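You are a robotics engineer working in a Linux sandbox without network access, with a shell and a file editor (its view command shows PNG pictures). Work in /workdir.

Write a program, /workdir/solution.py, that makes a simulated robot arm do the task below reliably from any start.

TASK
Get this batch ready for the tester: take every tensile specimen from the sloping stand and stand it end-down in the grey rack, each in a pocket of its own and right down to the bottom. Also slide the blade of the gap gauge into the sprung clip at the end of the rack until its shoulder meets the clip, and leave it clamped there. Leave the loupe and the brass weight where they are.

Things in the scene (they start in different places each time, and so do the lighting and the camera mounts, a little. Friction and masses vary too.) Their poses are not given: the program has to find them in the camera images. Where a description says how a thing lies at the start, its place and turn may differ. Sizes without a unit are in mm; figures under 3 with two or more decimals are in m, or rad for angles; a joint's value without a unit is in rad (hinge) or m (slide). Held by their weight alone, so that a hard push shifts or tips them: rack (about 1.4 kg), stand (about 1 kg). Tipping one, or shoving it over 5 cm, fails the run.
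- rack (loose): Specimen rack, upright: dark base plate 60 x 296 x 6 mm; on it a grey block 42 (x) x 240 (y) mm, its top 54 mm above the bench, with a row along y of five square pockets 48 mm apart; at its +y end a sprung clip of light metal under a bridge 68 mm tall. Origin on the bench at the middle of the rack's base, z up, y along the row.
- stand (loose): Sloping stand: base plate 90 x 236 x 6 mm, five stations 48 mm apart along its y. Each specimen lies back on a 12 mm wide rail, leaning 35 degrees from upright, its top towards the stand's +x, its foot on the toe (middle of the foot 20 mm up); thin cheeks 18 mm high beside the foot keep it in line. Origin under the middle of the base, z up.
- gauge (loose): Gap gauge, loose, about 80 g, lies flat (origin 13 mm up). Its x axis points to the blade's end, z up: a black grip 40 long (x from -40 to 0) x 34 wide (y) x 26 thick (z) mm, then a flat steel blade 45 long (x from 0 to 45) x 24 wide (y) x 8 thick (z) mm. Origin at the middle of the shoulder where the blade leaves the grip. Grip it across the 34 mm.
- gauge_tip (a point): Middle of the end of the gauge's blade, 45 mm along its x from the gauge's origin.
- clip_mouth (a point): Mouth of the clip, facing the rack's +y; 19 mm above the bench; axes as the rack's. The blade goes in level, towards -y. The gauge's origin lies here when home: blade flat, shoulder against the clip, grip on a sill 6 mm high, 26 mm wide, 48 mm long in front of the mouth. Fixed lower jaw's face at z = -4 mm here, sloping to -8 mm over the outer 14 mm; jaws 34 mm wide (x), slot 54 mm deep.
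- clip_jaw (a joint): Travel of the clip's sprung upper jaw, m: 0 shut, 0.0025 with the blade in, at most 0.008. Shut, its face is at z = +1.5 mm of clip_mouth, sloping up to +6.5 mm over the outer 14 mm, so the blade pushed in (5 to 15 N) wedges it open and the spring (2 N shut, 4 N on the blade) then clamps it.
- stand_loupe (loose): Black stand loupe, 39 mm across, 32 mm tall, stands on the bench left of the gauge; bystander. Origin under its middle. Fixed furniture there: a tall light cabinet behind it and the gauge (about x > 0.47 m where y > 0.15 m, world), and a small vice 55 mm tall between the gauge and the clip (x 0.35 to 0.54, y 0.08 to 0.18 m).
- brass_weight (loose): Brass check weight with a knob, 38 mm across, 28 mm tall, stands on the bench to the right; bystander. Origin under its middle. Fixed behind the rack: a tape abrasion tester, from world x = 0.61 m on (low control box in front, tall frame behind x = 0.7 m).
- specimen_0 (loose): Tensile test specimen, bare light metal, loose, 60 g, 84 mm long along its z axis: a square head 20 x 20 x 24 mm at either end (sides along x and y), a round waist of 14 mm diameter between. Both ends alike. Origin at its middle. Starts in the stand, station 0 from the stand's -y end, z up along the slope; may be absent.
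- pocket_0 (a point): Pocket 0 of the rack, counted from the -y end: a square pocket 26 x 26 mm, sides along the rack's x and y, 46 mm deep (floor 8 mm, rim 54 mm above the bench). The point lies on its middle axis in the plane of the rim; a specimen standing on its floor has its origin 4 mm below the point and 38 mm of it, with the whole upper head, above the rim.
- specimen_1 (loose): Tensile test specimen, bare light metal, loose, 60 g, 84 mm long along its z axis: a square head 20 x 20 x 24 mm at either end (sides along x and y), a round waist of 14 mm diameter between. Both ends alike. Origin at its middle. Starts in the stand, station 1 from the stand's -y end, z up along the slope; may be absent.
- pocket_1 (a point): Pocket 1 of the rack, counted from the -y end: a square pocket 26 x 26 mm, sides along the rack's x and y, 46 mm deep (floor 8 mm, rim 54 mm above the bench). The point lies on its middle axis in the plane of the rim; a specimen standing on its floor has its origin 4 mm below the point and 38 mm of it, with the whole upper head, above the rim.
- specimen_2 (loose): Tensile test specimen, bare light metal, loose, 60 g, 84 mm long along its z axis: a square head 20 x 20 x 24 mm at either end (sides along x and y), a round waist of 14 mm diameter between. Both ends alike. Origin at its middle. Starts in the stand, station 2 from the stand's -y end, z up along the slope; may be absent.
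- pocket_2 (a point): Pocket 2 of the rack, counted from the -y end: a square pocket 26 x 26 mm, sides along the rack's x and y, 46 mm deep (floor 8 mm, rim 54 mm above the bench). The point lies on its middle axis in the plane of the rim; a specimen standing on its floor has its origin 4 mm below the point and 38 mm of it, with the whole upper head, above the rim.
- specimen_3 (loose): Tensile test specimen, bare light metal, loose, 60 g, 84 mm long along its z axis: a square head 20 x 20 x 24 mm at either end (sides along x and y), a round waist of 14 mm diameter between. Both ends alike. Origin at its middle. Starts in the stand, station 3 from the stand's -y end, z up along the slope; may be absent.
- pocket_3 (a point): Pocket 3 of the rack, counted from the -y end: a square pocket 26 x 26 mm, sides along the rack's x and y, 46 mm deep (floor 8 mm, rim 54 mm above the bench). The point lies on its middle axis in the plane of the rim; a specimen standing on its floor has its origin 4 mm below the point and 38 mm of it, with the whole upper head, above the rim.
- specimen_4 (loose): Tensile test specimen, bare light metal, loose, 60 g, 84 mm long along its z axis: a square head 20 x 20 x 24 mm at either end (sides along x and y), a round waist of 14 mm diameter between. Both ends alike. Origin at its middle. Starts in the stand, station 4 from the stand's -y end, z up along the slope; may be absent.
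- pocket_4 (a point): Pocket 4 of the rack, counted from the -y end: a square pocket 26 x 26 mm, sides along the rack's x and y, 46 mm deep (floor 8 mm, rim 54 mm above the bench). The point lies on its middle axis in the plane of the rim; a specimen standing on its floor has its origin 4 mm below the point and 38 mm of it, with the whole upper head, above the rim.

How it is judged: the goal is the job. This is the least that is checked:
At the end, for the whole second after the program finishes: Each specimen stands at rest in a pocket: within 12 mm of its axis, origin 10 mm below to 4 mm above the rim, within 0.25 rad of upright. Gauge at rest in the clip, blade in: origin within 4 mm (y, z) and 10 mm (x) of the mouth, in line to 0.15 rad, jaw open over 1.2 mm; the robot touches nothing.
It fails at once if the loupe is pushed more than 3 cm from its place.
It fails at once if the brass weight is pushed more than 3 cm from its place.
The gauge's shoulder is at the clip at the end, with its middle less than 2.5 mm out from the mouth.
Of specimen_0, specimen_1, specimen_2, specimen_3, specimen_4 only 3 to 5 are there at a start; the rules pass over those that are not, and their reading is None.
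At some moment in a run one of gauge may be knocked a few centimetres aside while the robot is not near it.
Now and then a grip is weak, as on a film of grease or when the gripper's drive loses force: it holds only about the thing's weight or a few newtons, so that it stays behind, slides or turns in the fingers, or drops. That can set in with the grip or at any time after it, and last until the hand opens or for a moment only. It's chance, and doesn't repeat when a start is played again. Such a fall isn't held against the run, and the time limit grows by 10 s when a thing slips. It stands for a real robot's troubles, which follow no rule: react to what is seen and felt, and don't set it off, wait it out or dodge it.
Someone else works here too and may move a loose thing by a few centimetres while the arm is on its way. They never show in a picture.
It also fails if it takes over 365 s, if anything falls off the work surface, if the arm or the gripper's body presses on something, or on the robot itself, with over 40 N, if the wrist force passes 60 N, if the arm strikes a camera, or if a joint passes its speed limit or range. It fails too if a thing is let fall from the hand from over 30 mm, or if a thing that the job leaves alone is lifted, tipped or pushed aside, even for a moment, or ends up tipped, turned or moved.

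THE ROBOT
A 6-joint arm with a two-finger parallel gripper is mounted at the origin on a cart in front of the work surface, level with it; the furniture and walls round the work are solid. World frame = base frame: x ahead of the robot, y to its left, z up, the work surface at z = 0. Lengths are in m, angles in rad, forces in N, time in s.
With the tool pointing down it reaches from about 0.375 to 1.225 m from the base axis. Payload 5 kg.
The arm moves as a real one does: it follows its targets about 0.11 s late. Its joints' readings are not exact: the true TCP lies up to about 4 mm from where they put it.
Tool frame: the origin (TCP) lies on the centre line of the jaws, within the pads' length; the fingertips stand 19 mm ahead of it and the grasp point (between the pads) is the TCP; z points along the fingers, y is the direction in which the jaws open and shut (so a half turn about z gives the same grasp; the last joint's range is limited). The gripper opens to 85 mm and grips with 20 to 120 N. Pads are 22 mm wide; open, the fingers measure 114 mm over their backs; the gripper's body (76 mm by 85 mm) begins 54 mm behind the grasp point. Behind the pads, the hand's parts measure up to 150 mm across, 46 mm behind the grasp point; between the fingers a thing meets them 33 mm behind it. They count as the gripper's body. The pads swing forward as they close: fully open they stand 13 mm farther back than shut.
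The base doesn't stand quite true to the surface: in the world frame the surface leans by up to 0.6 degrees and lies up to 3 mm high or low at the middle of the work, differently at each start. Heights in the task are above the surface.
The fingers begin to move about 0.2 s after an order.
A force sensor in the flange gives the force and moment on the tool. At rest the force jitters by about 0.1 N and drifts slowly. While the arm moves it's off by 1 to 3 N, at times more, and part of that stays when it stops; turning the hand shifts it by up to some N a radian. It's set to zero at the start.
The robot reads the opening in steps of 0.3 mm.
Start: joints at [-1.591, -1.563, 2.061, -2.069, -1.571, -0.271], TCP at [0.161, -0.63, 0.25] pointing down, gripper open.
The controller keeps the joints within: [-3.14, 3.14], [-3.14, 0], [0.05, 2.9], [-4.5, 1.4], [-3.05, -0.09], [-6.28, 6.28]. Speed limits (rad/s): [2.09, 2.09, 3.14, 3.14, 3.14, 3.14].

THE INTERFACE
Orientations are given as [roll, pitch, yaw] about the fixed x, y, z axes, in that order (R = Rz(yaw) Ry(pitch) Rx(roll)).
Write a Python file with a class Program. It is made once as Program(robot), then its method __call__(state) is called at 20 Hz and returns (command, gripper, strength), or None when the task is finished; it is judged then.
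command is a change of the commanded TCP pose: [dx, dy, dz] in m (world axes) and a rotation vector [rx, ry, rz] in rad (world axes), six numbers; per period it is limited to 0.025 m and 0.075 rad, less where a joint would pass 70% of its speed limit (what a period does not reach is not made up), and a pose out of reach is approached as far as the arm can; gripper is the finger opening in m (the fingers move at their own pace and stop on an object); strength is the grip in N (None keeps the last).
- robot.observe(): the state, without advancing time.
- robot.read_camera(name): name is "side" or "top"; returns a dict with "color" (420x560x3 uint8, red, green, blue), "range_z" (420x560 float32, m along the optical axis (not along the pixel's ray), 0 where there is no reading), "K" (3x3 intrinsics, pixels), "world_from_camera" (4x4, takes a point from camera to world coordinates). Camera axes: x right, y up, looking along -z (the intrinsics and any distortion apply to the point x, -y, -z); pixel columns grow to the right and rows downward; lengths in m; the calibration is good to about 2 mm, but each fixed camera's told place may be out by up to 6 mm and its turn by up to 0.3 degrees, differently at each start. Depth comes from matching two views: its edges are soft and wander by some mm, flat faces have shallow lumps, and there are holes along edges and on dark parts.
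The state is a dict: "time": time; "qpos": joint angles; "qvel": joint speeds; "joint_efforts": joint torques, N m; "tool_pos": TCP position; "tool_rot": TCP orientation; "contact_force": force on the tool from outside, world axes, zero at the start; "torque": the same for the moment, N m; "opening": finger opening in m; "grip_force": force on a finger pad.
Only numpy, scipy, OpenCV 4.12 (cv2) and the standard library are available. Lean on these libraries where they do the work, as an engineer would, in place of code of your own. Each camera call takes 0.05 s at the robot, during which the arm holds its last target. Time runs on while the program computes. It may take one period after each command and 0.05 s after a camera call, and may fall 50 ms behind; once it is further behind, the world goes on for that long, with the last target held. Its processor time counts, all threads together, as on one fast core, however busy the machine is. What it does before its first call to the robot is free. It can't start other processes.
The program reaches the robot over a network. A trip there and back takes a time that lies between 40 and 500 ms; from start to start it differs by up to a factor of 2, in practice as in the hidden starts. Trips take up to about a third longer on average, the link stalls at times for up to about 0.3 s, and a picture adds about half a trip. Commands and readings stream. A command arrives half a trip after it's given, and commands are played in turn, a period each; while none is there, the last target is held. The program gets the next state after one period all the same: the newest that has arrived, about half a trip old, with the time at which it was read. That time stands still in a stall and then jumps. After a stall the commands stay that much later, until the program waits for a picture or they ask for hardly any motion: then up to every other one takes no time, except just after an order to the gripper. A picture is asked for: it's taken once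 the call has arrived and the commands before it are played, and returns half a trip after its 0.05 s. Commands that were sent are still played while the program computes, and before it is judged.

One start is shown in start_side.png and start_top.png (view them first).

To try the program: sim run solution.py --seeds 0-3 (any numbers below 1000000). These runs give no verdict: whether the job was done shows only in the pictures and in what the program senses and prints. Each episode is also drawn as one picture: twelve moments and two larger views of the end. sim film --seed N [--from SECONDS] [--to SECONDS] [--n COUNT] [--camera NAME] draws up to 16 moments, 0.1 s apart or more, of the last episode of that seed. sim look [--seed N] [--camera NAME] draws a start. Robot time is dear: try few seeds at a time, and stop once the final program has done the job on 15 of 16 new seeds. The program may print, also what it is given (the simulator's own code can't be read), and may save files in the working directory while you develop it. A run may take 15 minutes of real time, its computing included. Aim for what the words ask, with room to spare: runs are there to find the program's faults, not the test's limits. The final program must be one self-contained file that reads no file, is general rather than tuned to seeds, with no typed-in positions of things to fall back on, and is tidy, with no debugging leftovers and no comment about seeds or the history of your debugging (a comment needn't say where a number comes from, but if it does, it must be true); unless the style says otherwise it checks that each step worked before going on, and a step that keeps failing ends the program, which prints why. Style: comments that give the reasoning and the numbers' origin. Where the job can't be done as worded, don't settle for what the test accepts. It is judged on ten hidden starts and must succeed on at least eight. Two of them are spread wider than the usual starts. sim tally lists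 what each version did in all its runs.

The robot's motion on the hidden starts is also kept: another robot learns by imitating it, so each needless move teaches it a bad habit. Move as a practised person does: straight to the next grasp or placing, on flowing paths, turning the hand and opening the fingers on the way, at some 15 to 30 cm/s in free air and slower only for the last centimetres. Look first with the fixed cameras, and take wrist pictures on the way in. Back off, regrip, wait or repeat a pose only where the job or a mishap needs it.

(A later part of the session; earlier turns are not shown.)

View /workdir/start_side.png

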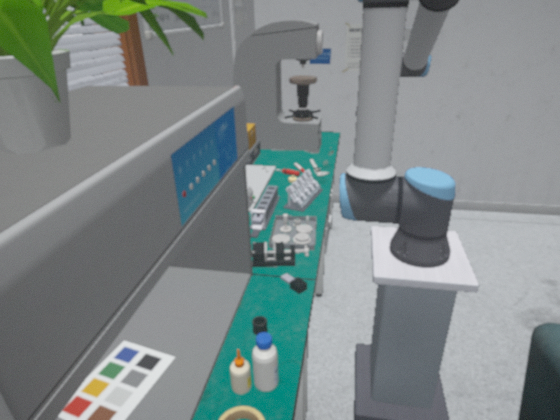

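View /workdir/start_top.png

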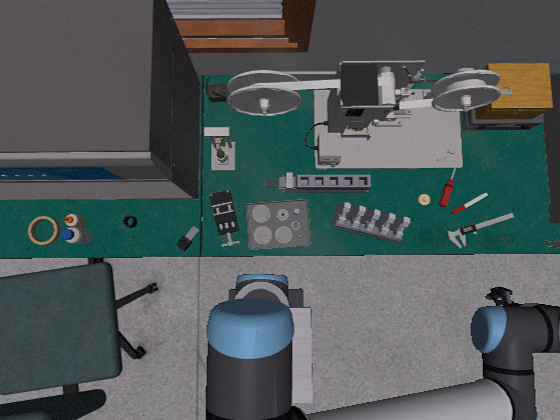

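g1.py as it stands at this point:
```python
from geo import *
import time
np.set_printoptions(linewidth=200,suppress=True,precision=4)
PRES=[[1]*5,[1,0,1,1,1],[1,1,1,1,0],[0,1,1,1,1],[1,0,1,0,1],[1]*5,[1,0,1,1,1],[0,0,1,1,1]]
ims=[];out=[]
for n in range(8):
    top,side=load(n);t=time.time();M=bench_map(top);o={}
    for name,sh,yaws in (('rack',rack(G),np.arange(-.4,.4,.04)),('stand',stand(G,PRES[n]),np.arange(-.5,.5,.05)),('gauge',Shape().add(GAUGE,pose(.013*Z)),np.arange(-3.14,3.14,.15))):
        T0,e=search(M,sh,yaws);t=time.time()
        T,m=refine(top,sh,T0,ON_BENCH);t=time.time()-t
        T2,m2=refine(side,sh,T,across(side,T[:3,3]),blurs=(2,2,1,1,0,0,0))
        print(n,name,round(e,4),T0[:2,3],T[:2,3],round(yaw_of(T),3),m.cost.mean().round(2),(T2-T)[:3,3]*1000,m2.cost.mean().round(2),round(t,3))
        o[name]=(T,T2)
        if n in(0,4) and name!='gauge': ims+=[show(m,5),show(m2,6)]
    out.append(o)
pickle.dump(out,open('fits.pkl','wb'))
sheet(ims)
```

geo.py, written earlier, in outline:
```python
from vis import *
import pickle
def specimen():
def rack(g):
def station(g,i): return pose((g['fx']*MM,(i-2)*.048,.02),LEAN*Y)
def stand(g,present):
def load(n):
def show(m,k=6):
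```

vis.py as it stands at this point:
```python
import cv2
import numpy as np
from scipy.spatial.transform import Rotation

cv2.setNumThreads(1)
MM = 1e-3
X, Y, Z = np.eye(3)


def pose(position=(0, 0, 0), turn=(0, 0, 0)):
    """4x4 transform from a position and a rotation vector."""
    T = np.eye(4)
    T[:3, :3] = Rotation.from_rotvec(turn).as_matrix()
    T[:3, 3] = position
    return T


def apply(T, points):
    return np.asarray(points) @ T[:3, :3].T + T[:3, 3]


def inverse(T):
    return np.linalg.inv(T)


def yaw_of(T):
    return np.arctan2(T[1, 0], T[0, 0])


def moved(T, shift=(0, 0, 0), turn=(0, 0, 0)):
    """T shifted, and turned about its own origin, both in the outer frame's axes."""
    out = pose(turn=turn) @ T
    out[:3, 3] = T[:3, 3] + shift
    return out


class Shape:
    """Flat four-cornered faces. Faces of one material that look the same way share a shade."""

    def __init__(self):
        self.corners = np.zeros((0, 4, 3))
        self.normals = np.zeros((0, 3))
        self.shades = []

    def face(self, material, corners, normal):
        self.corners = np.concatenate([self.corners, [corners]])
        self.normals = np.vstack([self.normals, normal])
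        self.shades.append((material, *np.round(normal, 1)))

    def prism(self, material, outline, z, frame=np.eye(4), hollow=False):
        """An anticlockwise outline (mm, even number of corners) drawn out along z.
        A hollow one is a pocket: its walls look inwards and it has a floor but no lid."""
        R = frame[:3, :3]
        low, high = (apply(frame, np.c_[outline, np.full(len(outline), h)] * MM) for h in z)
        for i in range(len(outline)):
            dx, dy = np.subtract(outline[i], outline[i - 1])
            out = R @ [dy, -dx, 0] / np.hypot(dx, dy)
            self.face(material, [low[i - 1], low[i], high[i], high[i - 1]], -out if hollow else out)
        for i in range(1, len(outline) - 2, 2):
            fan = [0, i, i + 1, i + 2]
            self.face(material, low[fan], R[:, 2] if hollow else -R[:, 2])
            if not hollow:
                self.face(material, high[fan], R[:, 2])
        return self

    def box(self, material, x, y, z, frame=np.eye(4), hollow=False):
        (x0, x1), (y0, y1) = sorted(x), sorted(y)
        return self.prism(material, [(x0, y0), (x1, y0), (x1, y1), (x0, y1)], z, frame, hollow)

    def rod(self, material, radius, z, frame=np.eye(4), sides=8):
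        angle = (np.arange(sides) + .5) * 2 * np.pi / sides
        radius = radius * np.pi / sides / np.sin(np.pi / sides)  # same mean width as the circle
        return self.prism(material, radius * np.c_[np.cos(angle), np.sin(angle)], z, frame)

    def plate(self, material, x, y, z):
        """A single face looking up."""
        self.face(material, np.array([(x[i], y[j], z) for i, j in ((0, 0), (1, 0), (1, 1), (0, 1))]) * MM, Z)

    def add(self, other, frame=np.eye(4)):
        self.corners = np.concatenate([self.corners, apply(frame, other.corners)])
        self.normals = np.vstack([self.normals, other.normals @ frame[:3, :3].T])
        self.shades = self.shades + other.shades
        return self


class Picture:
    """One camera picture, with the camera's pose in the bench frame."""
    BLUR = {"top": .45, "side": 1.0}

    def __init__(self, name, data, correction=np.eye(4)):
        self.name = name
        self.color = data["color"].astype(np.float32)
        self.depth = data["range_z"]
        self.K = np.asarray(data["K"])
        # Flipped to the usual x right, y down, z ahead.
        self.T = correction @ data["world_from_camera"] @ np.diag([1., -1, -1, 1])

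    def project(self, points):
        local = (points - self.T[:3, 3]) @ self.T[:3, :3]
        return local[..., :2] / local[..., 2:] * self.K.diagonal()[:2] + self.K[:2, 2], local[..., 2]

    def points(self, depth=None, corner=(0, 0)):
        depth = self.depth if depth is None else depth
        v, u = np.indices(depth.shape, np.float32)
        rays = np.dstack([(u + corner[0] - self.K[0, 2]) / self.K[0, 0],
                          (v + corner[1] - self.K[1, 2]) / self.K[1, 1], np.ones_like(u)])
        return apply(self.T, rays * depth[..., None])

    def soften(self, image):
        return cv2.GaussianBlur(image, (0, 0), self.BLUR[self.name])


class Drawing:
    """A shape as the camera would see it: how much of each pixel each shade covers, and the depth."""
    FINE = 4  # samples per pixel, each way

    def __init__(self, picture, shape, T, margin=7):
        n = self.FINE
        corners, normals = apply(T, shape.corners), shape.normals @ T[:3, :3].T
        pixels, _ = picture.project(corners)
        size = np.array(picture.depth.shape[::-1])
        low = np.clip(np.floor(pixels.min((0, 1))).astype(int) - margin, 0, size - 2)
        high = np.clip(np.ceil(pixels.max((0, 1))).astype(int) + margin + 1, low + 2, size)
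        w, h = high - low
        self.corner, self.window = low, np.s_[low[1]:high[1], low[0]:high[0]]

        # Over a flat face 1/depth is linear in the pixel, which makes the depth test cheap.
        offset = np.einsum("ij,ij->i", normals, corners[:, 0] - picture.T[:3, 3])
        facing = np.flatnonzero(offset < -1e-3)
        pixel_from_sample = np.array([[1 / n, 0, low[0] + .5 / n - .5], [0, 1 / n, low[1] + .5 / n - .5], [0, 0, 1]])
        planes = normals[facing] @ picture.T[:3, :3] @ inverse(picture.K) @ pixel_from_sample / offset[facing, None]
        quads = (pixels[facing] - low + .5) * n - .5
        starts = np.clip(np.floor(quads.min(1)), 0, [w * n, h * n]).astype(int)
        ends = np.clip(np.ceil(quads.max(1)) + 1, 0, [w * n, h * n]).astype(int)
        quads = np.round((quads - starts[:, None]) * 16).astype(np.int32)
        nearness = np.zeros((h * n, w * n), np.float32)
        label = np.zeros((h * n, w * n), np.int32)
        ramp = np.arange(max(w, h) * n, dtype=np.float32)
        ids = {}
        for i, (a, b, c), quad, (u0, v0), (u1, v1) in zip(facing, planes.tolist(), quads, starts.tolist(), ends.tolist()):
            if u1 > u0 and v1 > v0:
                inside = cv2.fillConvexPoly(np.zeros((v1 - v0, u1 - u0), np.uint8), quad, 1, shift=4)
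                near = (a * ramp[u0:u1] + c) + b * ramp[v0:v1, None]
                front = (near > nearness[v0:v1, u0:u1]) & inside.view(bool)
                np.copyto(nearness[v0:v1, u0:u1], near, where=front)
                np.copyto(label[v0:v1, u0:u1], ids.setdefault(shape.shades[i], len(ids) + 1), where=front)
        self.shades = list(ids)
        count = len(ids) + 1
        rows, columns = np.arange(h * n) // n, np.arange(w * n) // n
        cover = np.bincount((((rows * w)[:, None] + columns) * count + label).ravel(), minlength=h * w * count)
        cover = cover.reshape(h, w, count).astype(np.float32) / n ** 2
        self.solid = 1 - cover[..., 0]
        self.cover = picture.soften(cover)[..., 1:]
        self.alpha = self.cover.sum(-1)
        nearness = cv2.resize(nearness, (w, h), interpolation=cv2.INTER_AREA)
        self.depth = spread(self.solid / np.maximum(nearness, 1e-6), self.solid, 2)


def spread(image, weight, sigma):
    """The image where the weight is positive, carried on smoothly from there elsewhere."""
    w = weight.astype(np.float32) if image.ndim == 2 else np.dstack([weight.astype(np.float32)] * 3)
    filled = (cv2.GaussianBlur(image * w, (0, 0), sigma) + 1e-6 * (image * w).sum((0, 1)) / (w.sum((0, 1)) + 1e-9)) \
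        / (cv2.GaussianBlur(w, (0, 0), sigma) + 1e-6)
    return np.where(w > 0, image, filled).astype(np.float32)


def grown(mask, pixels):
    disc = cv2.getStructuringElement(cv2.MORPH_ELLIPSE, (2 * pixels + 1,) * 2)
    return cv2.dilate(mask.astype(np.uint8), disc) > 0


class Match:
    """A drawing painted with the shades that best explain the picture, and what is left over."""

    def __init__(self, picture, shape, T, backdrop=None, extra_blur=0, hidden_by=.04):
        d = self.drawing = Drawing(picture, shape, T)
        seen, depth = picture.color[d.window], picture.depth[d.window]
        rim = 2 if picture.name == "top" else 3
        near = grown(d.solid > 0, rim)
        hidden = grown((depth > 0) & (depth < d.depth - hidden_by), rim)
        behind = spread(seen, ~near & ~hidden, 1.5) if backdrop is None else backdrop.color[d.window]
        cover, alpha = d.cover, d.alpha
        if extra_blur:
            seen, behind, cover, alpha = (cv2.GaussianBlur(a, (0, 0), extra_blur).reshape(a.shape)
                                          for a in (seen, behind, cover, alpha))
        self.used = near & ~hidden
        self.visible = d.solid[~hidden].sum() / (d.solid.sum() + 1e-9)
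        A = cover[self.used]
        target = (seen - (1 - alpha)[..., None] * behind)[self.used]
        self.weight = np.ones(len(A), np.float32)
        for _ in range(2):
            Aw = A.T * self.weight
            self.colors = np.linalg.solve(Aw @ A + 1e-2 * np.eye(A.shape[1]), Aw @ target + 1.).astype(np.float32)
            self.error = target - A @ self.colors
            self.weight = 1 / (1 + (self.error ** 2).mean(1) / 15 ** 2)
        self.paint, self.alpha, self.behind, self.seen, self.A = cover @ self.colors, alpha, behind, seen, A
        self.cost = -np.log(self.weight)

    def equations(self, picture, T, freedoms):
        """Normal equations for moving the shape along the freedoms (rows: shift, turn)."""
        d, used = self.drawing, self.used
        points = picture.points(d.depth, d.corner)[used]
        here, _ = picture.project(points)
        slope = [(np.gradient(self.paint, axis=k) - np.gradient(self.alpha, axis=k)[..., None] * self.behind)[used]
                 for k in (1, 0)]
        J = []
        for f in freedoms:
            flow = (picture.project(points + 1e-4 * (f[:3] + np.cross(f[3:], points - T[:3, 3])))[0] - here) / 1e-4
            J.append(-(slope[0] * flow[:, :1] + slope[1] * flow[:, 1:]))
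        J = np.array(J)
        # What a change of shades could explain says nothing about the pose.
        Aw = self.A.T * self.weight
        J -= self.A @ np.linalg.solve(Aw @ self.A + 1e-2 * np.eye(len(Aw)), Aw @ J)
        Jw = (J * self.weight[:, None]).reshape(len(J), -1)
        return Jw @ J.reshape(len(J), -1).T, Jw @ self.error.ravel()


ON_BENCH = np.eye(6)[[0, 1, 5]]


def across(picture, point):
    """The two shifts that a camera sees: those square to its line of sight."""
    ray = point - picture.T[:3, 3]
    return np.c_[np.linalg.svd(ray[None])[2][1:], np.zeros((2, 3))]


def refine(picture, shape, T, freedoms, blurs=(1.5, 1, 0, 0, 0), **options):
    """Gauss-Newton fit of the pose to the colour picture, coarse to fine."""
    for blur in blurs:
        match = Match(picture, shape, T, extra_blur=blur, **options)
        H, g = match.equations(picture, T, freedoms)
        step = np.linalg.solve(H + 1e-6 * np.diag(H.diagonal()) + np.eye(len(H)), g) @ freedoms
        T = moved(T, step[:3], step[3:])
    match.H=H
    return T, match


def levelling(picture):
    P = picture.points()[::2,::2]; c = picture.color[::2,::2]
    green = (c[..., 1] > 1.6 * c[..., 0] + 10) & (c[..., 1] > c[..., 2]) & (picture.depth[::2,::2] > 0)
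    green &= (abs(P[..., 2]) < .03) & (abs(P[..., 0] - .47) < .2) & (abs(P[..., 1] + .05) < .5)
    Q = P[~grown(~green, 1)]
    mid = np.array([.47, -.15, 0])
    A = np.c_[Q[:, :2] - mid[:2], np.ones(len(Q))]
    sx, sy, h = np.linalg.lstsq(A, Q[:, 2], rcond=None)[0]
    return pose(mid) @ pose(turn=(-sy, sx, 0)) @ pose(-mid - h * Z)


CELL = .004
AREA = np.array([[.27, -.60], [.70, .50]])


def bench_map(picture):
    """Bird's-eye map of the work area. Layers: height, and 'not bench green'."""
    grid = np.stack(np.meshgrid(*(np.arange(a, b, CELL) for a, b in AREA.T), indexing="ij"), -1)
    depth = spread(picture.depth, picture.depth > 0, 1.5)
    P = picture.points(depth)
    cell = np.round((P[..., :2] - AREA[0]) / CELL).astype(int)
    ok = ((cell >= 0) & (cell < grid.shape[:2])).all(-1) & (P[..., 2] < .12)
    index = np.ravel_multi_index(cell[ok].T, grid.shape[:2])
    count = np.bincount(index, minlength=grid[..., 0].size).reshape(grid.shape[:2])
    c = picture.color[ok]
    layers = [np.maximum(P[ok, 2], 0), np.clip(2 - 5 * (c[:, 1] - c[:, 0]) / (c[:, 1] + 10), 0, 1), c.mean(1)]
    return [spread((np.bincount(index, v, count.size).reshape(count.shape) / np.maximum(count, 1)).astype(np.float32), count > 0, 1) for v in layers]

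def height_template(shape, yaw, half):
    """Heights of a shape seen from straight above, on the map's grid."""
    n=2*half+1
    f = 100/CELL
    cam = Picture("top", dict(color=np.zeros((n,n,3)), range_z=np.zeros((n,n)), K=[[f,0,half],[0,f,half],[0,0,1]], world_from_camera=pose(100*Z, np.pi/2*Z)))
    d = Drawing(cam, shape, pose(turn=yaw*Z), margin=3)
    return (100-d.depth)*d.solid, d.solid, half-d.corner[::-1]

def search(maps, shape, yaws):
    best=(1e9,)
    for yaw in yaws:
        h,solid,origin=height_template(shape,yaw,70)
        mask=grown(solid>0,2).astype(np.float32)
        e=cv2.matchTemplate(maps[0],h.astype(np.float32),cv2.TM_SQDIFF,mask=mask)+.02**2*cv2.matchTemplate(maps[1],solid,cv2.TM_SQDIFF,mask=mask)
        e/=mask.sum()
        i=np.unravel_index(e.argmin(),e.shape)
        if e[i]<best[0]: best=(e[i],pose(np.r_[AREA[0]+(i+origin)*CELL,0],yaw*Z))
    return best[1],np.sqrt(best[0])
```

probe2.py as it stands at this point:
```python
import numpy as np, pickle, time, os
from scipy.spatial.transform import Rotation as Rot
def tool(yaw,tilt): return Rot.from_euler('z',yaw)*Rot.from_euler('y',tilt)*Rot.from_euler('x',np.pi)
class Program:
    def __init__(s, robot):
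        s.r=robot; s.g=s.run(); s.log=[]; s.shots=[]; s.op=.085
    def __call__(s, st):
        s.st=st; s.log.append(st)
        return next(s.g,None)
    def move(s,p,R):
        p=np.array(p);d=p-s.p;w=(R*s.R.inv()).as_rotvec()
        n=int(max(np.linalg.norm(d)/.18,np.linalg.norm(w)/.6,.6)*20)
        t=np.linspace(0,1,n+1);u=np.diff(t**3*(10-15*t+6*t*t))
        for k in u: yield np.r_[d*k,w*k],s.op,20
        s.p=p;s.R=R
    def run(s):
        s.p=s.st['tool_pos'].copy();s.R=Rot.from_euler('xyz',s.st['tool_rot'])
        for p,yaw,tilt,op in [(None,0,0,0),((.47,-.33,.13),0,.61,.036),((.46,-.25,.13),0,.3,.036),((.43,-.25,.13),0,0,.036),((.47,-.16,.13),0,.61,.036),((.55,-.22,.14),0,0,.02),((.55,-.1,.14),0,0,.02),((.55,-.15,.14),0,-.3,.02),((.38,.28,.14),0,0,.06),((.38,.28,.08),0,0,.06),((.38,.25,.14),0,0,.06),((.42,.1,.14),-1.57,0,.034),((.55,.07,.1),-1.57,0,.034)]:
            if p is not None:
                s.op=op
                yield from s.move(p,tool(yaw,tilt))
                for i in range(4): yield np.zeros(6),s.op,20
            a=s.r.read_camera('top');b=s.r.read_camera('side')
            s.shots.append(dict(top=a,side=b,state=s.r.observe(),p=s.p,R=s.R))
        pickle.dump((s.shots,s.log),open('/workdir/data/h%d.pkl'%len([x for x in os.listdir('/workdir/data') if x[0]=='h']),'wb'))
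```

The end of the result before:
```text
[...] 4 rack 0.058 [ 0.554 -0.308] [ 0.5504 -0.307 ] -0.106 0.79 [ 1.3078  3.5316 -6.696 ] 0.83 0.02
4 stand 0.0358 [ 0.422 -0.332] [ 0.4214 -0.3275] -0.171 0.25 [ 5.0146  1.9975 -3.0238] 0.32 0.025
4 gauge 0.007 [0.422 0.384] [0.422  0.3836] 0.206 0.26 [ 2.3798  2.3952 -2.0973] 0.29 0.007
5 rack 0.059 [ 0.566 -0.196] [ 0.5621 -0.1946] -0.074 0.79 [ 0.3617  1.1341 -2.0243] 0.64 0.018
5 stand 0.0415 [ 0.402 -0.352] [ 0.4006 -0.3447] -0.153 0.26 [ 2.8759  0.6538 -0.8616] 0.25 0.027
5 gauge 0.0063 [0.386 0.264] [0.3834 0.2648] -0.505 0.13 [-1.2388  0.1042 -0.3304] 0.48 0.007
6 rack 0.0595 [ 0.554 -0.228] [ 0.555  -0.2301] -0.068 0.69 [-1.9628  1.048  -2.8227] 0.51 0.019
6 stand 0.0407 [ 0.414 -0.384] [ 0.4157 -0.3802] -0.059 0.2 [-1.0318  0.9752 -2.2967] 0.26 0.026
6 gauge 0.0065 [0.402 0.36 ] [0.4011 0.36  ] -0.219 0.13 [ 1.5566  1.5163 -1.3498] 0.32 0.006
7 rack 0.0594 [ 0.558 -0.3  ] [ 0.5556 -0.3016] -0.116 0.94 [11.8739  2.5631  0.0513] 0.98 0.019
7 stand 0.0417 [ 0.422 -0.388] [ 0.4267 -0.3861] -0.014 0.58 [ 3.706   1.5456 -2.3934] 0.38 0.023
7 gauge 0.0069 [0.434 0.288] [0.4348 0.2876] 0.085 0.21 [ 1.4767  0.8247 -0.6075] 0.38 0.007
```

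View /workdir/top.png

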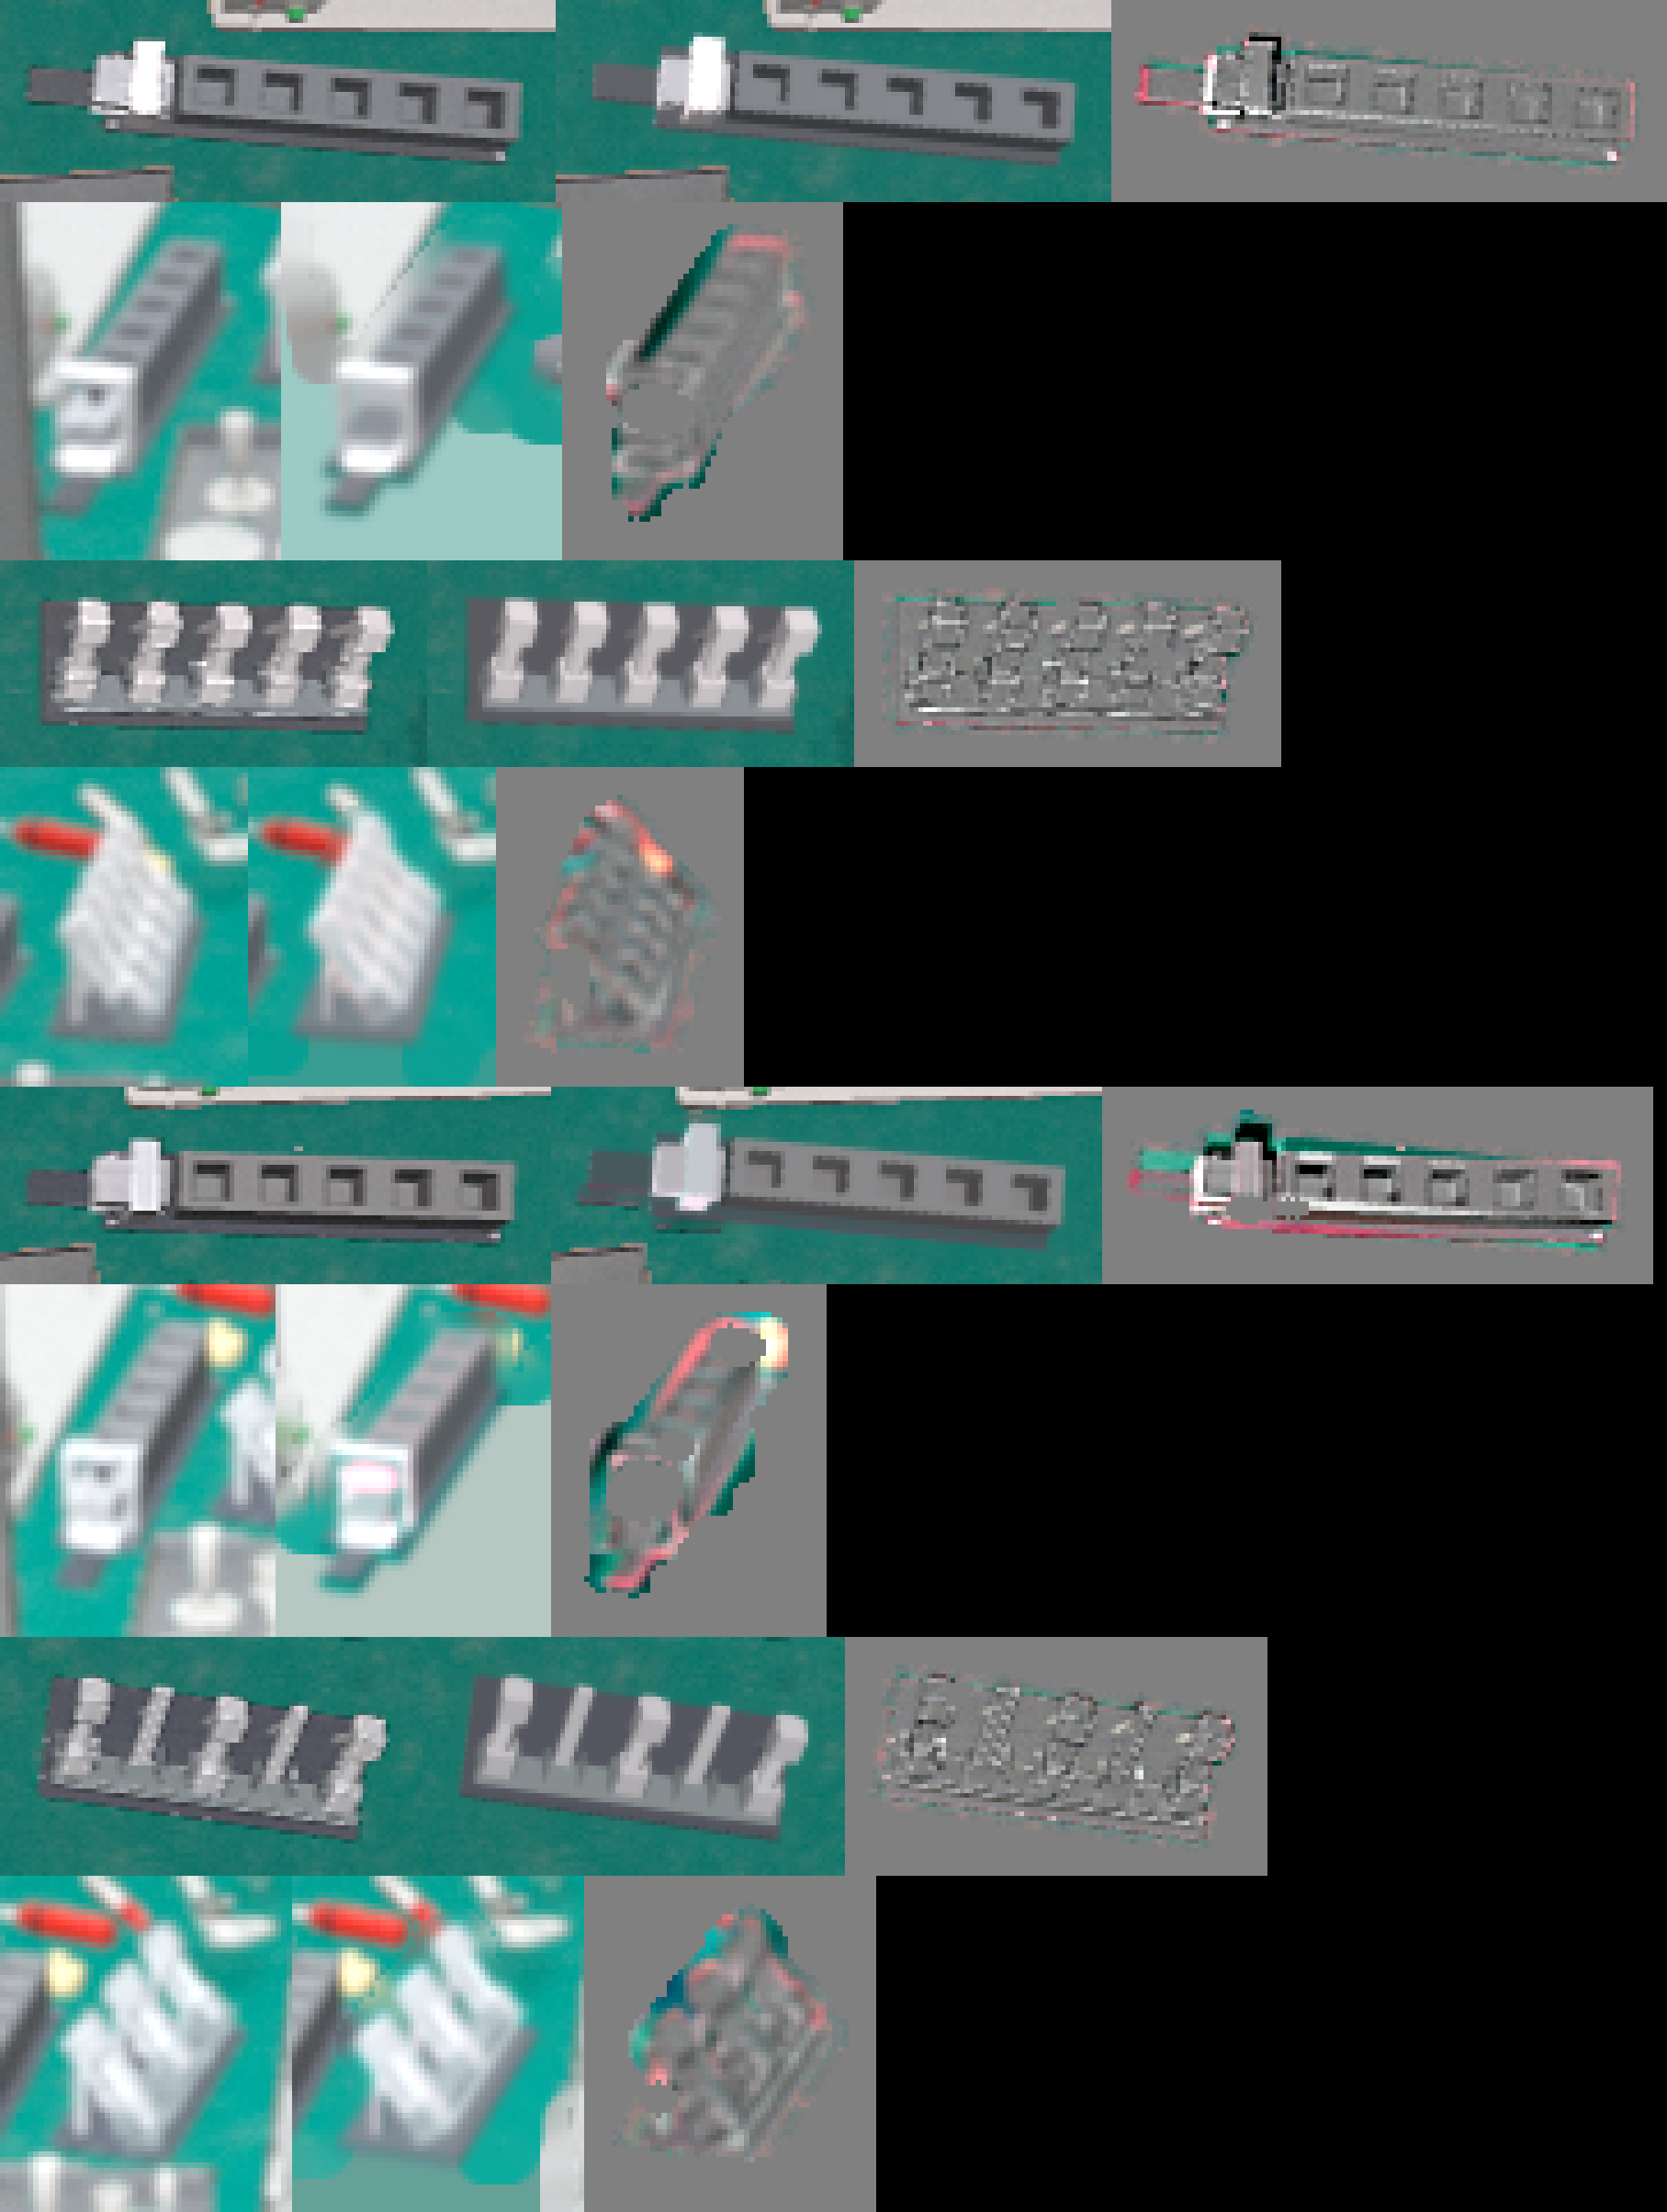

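```bash
cd /workdir; python3 - <<'E'
s=open('vis.py').read()
s=s.replace("pixels, _ = picture.project(corners)","pixels, depths = picture.project(corners)")
s=s.replace("front = (near > nearness","near = np.minimum(near, nearest[i])\n                front = (near > nearness")
s=s.replace("        ids = {}\n","        nearest = (1 / depths.min(1)).tolist()\n        ids = {}\n")
s=s.replace("near = np.minimum(near, nearest[i])","near = near.clip(farthest[i], nearest[i])").replace("nearest = (1 / depths.min(1)).tolist()","nearest, farthest = (1 / depths.min(1)).tolist(), (1 / depths.max(1)).tolist()")
s=s.replace("(depth < d.depth - hidden_by), rim)","(depth < cv2.erode(d.depth, np.ones((7, 7))) - hidden_by), rim)")
s=s.replace("facing = np.flatnonzero(offset < -1e-3)","facing = np.flatnonzero(offset < -.01 * depths[:, 0])")
open('vis.py','w').write(s)
E
export OMP_NUM_THREADS=1; python3 g1.py
cat > g2.py <<'E'
from geo import *
import vis
from scipy.optimize import minimize_scalar
PRES=[[1]*5,[1,0,1,1,1],[1,1,1,1,0],[0,1,1,1,1],[1,0,1,0,1],[1]*5,[1,0,1,1,1],[0,0,1,1,1]]
D=[load(n) for n in range(8)];F=pickle.load(open('fits.pkl','rb'))
Drawing.FINE=8
def cost(name,g,w=(1,.5)):
    c=0
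    for n in range(8):
        sh=rack(g) if name=='rack' else stand(g,PRES[n])
        for k in (0,1):
            if w[k]:
                m=Match(D[n][k],sh,F[n][name][k]);c+=w[k]*(m.cost.sum()-0.1*len(m.cost))
    return c
import sys
name=sys.argv[1];keys=dict(rack='by mouth sl jw jz j0 j1 b0 b1 bw bt lw',stand='fx rl rt tl t0 t1 tt cy px')[name].split()
for it,st in enumerate((2,1.5,1,.7)):
    for k in keys:
        c=[cost(name,{**G,k:G[k]+d}) for d in(-st,0,st)];den=c[0]-2*c[1]+c[2]
        G[k]+=float(np.clip(st*(c[0]-c[2])/2/den,-2*st,2*st) if den>0 else st*np.sign(c[0]-c[2]))
    for n in range(8):
        sh=rack(G) if name=='rack' else stand(G,PRES[n])
        T,_=refine(D[n][0],sh,F[n][name][0],ON_BENCH,(0,0));T2,_=refine(D[n][1],sh,moved(T,(F[n][name][1]-F[n][name][0])[:3,3]),across(D[n][1],T[:3,3]),(0,0,0));F[n][name]=(T,T2)
    print(name,round(c[1]),{k:round(G[k],1) for k in keys},flush=True)
for c,bs in (('top',(.2,.3,.35,.4,.5)),('side',(.7,.8,.9,1,1.1))):
    for b in bs:
        Picture.BLUR[c]=b;print(c,b,round(cost(name,G,(c=='top',c=='side'))))
E
python3 g2.py rack > r.txt & python3 g2.py stand > s.txt; wait; cat r.txt s.txt
```

```text
0 rack 0.014 [ 0.562 -0.252] [ 0.5593 -0.2503] -0.082 0.24 [-2.4378  0.5859 -2.287 ] 0.43 0.019
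0 stand 0.0172 [ 0.438 -0.384] [ 0.4363 -0.3765] -0.024 0.41 [-2.8832 -0.3024 -0.1579] 0.23 0.026
0 gauge 0.0063 [0.418 0.308] [0.4165 0.3073] 0.179 0.27 [-5.3745  0.1058 -1.5058] 0.27 0.007
1 rack 0.0135 [ 0.554 -0.176] [ 0.5508 -0.1743] 0.072 0.29 [-0.5765 -1.6349  2.7788] 0.53 0.019
1 stand 0.0159 [ 0.422 -0.364] [ 0.4238 -0.3577] -0.014 0.21 [ 1.8933 -1.9814  4.583 ] 0.21 0.025
1 gauge 0.0072 [0.374 0.328] [0.3696 0.3245] 0.083 0.26 [ 2.2535 -4.3001  5.3705] 0.44 0.007
2 rack 0.014 [ 0.554 -0.232] [ 0.5522 -0.2293] 0.014 0.38 [-0.2996  2.2926 -4.5709] 0.54 0.019
2 stand 0.0148 [ 0.41  -0.348] [ 0.4112 -0.3426] -0.125 0.24 [-0.5792  1.8821 -4.0788] 0.21 0.028
2 gauge 0.0064 [0.41  0.324] [0.4088 0.3246] -0.249 0.26 [ 1.1476  3.1491 -3.4206] 0.31 0.007
3 rack 0.0137 [ 0.558 -0.216] [ 0.5583 -0.213 ] -0.072 0.28 [7.65   0.068  3.1238] 0.39 0.018
3 stand 0.0155 [ 0.398 -0.404] [ 0.399  -0.3991] -0.177 0.25 [ 9.0449 -0.0875  2.0836] 0.35 0.027
3 gauge 0.0066 [0.414 0.396] [0.4138 0.3952] -0.368 0.18 [ 3.0876 -3.4617  4.4219] 0.26 0.006
4 rack 0.0141 [ 0.55  -0.308] [ 0.5471 -0.3067] -0.067 0.29 [ 6.4481  4.1759 -5.9889] 0.51 0.017
4 stand 0.0126 [ 0.422 -0.332] [ 0.4214 -0.3274] -0.171 0.25 [ 5.8544  1.9215 -2.6796] 0.36 0.026
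4 gauge 0.007 [0.422 0.384] [0.422  0.3836] 0.205 0.26 [ 1.5314  2.2465 -2.1234] 0.35 0.006
5 rack 0.0124 [ 0.562 -0.196] [ 0.5597 -0.1944] -0.038 0.35 [ 1.6009  1.2998 -1.8405] 0.55 0.018
5 stand 0.016 [ 0.402 -0.352] [ 0.4006 -0.3447] -0.153 0.26 [ 2.931   0.6343 -0.8101] 0.25 0.027
5 gauge 0.0063 [0.386 0.264] [0.3835 0.2647] -0.505 0.13 [-1.2995  0.1248 -0.3665] 0.47 0.007
6 rack 0.0136 [ 0.558 -0.232] [ 0.5559 -0.2307] -0.017 0.24 [-0.8083  1.4328 -3.0742] 0.58 0.019
6 stand 0.0159 [ 0.418 -0.388] [ 0.4157 -0.3809] -0.058 0.26 [-0.4924  0.991  -2.2067] 0.27 0.026
6 gauge 0.0065 [0.402 0.36 ] [0.401 0.36 ] -0.222 0.13 [ 1.5957  1.4996 -1.3232] 0.32 0.007
7 rack 0.0136 [ 0.554 -0.304] [ 0.5513 -0.3013] -0.041 0.3 [ 1.9168  1.8663 -3.0168] 0.53 0.019
7 stand 0.0153 [ 0.43  -0.396] [ 0.4297 -0.3905] 0.031 0.59 [ 3.337   2.5211 -4.6356] 0.24 0.026
7 gauge 0.0069 [0.434 0.288] [0.4348 0.2876] 0.086 0.21 [ 1.5703  0.842  -0.6025] 0.38 0.007
rack 4143 {'by': -24.5, 'mouth': 150.0, 'sl': 48.9, 'jw': 17.0, 'jz': 32.0, 'j0': 100.0, 'j1': 144.0, 'b0': 112.0, 'b1': 131.4, 'bw': 25.6, 'bt': 2.4, 'lw': 20.7}
rack 3640 {'by': -24.6, 'mouth': 151.5, 'sl': 51.9, 'jw': 15.5, 'jz': 35.0, 'j0': 101.3, 'j1': 145.3, 'b0': 111.4, 'b1': 131.5, 'bw': 25.4, 'bt': 3.9, 'lw': 19.2}
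rack 3378 {'by': -24.7, 'mouth': 153.5, 'sl': 51.2, 'jw': 16.3, 'jz': 37.0, 'j0': 101.2, 'j1': 147.3, 'b0': 111.4, 'b1': 131.4, 'bw': 25.4, 'bt': 5.9, 'lw': 19.1}
rack 3309 {'by': -24.8, 'mouth': 154.2, 'sl': 50.0, 'jw': 16.3, 'jz': 38.4, 'j0': 101.1, 'j1': 148.0, 'b0': 111.3, 'b1': 131.2, 'bw': 25.5, 'bt': 6.1, 'lw': 19.3}
top 0.2 1499
top 0.3 1494
top 0.35 1486
top 0.4 1501
top 0.5 1776
side 0.7 3587
side 0.8 3491
side 0.9 3441
side 1 3432
side 1.1 3463
stand 4225 {'fx': -22.0, 'rl': 78.6, 'rt': 6.3, 'tl': 111.1, 't0': -14.5, 't1': 14.3, 'tt': 5.4, 'cy': 12.0, 'px': 22.0}
stand 3769 {'fx': -22.0, 'rl': 78.5, 'rt': 6.2, 'tl': 110.4, 't0': -14.5, 't1': 14.3, 'tt': 5.7, 'cy': 12.0, 'px': 23.5}
stand 3332 {'fx': -22.0, 'rl': 78.5, 'rt': 6.1, 'tl': 110.9, 't0': -14.3, 't1': 14.3, 'tt': 6.0, 'cy': 11.9, 'px': 25.5}
stand 3237 {'fx': -22.0, 'rl': 78.5, 'rt': 5.9, 'tl': 110.9, 't0': -14.1, 't1': 14.3, 'tt': 6.3, 'cy': 12.0, 'px': 25.4}
top 0.2 2720
top 0.3 2705
top 0.35 2659
top 0.4 2592
top 0.5 2560
side 0.7 1813
side 0.8 1608
side 0.9 1467
side 1 1391
side 1.1 1377
```

```bash
cd /workdir; python3 - <<'E'
s=open('probe2.py').read()
a=s.index("        for p,yaw,tilt,op in [");b=s.index("\n",a)
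s=s[:a]+"        for p,yaw,tilt,op in [(None,0,0,0),((.44,-.50,.15),-.7,.61,.036),((.47,-.44,.125),-.1,.61,.036),((.47,-.28,.125),-.1,.61,.036),((.55,-.22,.14),0,0,.02)]:"+s[b:]
open('probe3.py','w').write(s)
E
sim run probe3.py --seeds 1-4
sed -i "s/^G=dict.*/G=dict(by=-25.,mouth=154.,jw=17.,jz=38.,j0=101.,j1=148.,b0=111.,b1=131.,bw=25.5,bt=6.,lw=19.,fx=-22.,rl=78.5,rt=6.,tl=111.,t0=-14.,t1=14.,tt=6.,cy=12.,sl=50.,pl=0.,px=25.5)/" geo.py
sed -i 's/"top": .45/"top": .4/' vis.py
cat > hand.py <<'E'
from geo import *
HG=dict(pt=7.5,fw=13.,sw=18.,cw=10.,ct=5.,st=5.,bx=30.,by=42.,bz=-70.,cz=-110.,cr=37.5,wz=-160.,wr=45.,w2=-205.,fy=14.5,dw=12.,tip=19.,fz=-12.)
YZ=np.array([[0,0,1,0],[1,0,0,0],[0,1,0,0],[0,0,0,1.]])
def link(s,mat,a,b,t,w):
    a,b=np.array(a),np.array(b);d=(b-a)/np.linalg.norm(b-a)*t;n=np.array([-d[1],d[0]])
    s.prism(mat,[a-n-d*.7,b-n+d*.7,b+n+d*.7,a+n-d*.7],(-w,w),YZ)
def hand(g,o):
    o=o*500;ang=np.arcsin((o-5.7)/57.5);tip=g['tip']+57.5*(np.cos(ang)-1)
    f=Shape().box('pad',(-11,11),(o,o+g['pt']),(tip-37.5,tip))
    link(f,'link',(o+g['fy']-5,tip+g['fz']-18),(o+25.5,tip-51),5,g['fw'])
    link(f,'link',(13.2,-83),(o+7.5,tip-44.5),g['st'],g['sw'])
    e=(30.6+31.7*np.sin(ang+.99),-89+31.7*np.cos(ang+.99))
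    link(f,'link',e,(o+25.5,tip-51),g['ct'],g['cw']);link(f,'link',(30.6,-89),e,6,g['dw'])
    s=Shape().add(f).add(f,pose(turn=np.pi*Z))
    s.box('link',(-g['bx'],g['bx']),(-g['by'],g['by']),(g['cz'],g['bz'])).rod('link',g['cr'],(g['wz'],g['cz']),sides=16).rod('wrist',g['wr'],(g['w2'],g['wz']),sides=16).rod('arm',g['wr'],(g['w2']-25,g['w2']),sides=16)
    s.shades=[(x[0],) if x[0] in('link','arm') else x for x in s.shades]
    return s
def tcp(st):
    T=pose(st['tool_pos']);T[:3,:3]=Rotation.from_euler('xyz',st['tool_rot']).as_matrix();return T
def shots():
    out=[]
    for n in range(5):
        S,L=pickle.load(open('data/h%d.pkl'%n,'rb'))
        for c in('top','side'):
            ref=Picture(c,S[0][c])
            for i,s in enumerate(S[1:] if n else [S[1],S[4],S[5],S[9]]):
                if c=='top' and s['R'].apply(Z)[2]<-.9: continue
                out.append(dict(n=n,i=i,c=c,pic=Picture(c,s[c]),ref=ref,T=tcp(s['state']),o=s['state']['opening']))
    return out
if __name__=='__main__':
    np.set_printoptions(linewidth=200,suppress=True,precision=1)
    ims=[]
    for s in shots():
        T,m=refine(s['pic'],hand(HG,s['o']),s['T'],across(s['pic'],s['T'][:3,3]),(2,2,1,1,0,0,0),backdrop=s['ref'])
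        print(s['n'],s['c'],s['i'],(T-s['T'])[:3,3]*1000,round(m.visible,2),m.cost.mean().round(2))
        if s['n'] in(1,2): ims.append(show(m,3))
    sheet(ims)
E
python3 hand.py
```

View /workdir/top.png

```text
seed 1: ran (9.52 s)
  peaks (forces smoothed over 0.04 s; joint_speed as a share of its limit): {'wrist_N': 1.81, 'joint_speed': 0.31}
seed 2: ran (10.72 s)
  peaks (forces smoothed over 0.04 s; joint_speed as a share of its limit): {'wrist_N': 1.75, 'joint_speed': 0.31}; upsets: ['rack was moved 19 mm at 4.5 s']
seed 3: ran (9.7 s)
  peaks (forces smoothed over 0.04 s; joint_speed as a share of its limit): {'wrist_N': 1.75, 'joint_speed': 0.31}; upsets: ['rack was moved 25 mm at 3.8 s']
seed 4: ran (9.63 s)
  peaks (forces smoothed over 0.04 s; joint_speed as a share of its limit): {'wrist_N': 1.73, 'joint_speed': 0.31}
seed 1 drawn, picture: /workdir/pics/film_13_1.png
seed 2 drawn, picture: /workdir/pics/film_13_2.png
seed 3 drawn, picture: /workdir/pics/film_13_3.png
seed 4 drawn, picture: /workdir/pics/film_13_4.png
4 run
0 top 0 [ 5.  -3.   1.4] 0.14 0.38
0 top 1 [ 7.3 -2.2  1.1] 0.13 0.42
0 side 0 [-2.2  3.4 -9.4] 0.97 0.41
0 side 1 [-3.5  3.5 -9.4] 0.87 0.51
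0 side 2 [-3.   2.3 -7.2] 0.9 0.5
0 side 3 [ 0.6  2.5 -3.4] 0.91 0.42
1 top 0 [-0.9 -7.2  2.6] 0.46 0.56
1 top 1 [ 3.  -7.9  2.9] 0.22 0.59
1 top 2 [ 3.  -6.3  1.6] 0.18 0.7
1 side 0 [-3.3 -3.   7.6] 1.0 0.35
1 side 1 [-3.5 -2.9  6.5] 0.98 0.4
1 side 2 [-2.7 -2.8  5.8] 0.98 0.46
1 side 3 [-2.4 -4.   8.1] 0.88 0.55
2 top 0 [-6.1  4.8 -2.4] 0.46 0.59
2 top 1 [-2.1  3.8 -1.5] 0.22 0.6
2 top 2 [-1.2  4.1 -1. ] 0.15 0.44
2 side 0 [-4.8 -0.7  0.7] 1.0 0.45
2 side 1 [-5.3 -0.5 -0.4] 0.98 0.44
2 side 2 [-4.6 -0.4 -0.5] 0.97 0.45
2 side 3 [-4.5 -1.7  1.9] 0.9 0.52
3 top 0 [ 2.3 -2.2  1.1] 0.46 0.54
3 top 1 [ 6.6 -2.8  1.8] 0.22 0.67
3 top 2 [ 8.  -2.1  1.5] 0.18 0.64
3 side 0 [ 6.7  4.  -9.4] 0.99 0.52
3 side 1 [  5.5   4.5 -10. ] 0.98 0.5
3 side 2 [ 6.   4.7 -9.2] 0.94 0.52
3 side 3 [ 5.2  3.8 -6.3] 0.88 0.6
4 top 0 [-8.3  3.  -2. ] 0.46 0.53
4 top 1 [-4.7  1.8 -1.2] 0.21 0.47
4 top 2 [-2.4  1.6 -0.6] 0.16 0.38
4 side 0 [ 1.9  1.5 -3.6] 1.0 0.36
4 side 1 [ 1.5  1.5 -3.4] 0.98 0.37
4 side 2 [ 1.3  1.6 -3.2] 0.97 0.42
4 side 3 [-0.1  0.1 -0.2] 0.89 0.49
```

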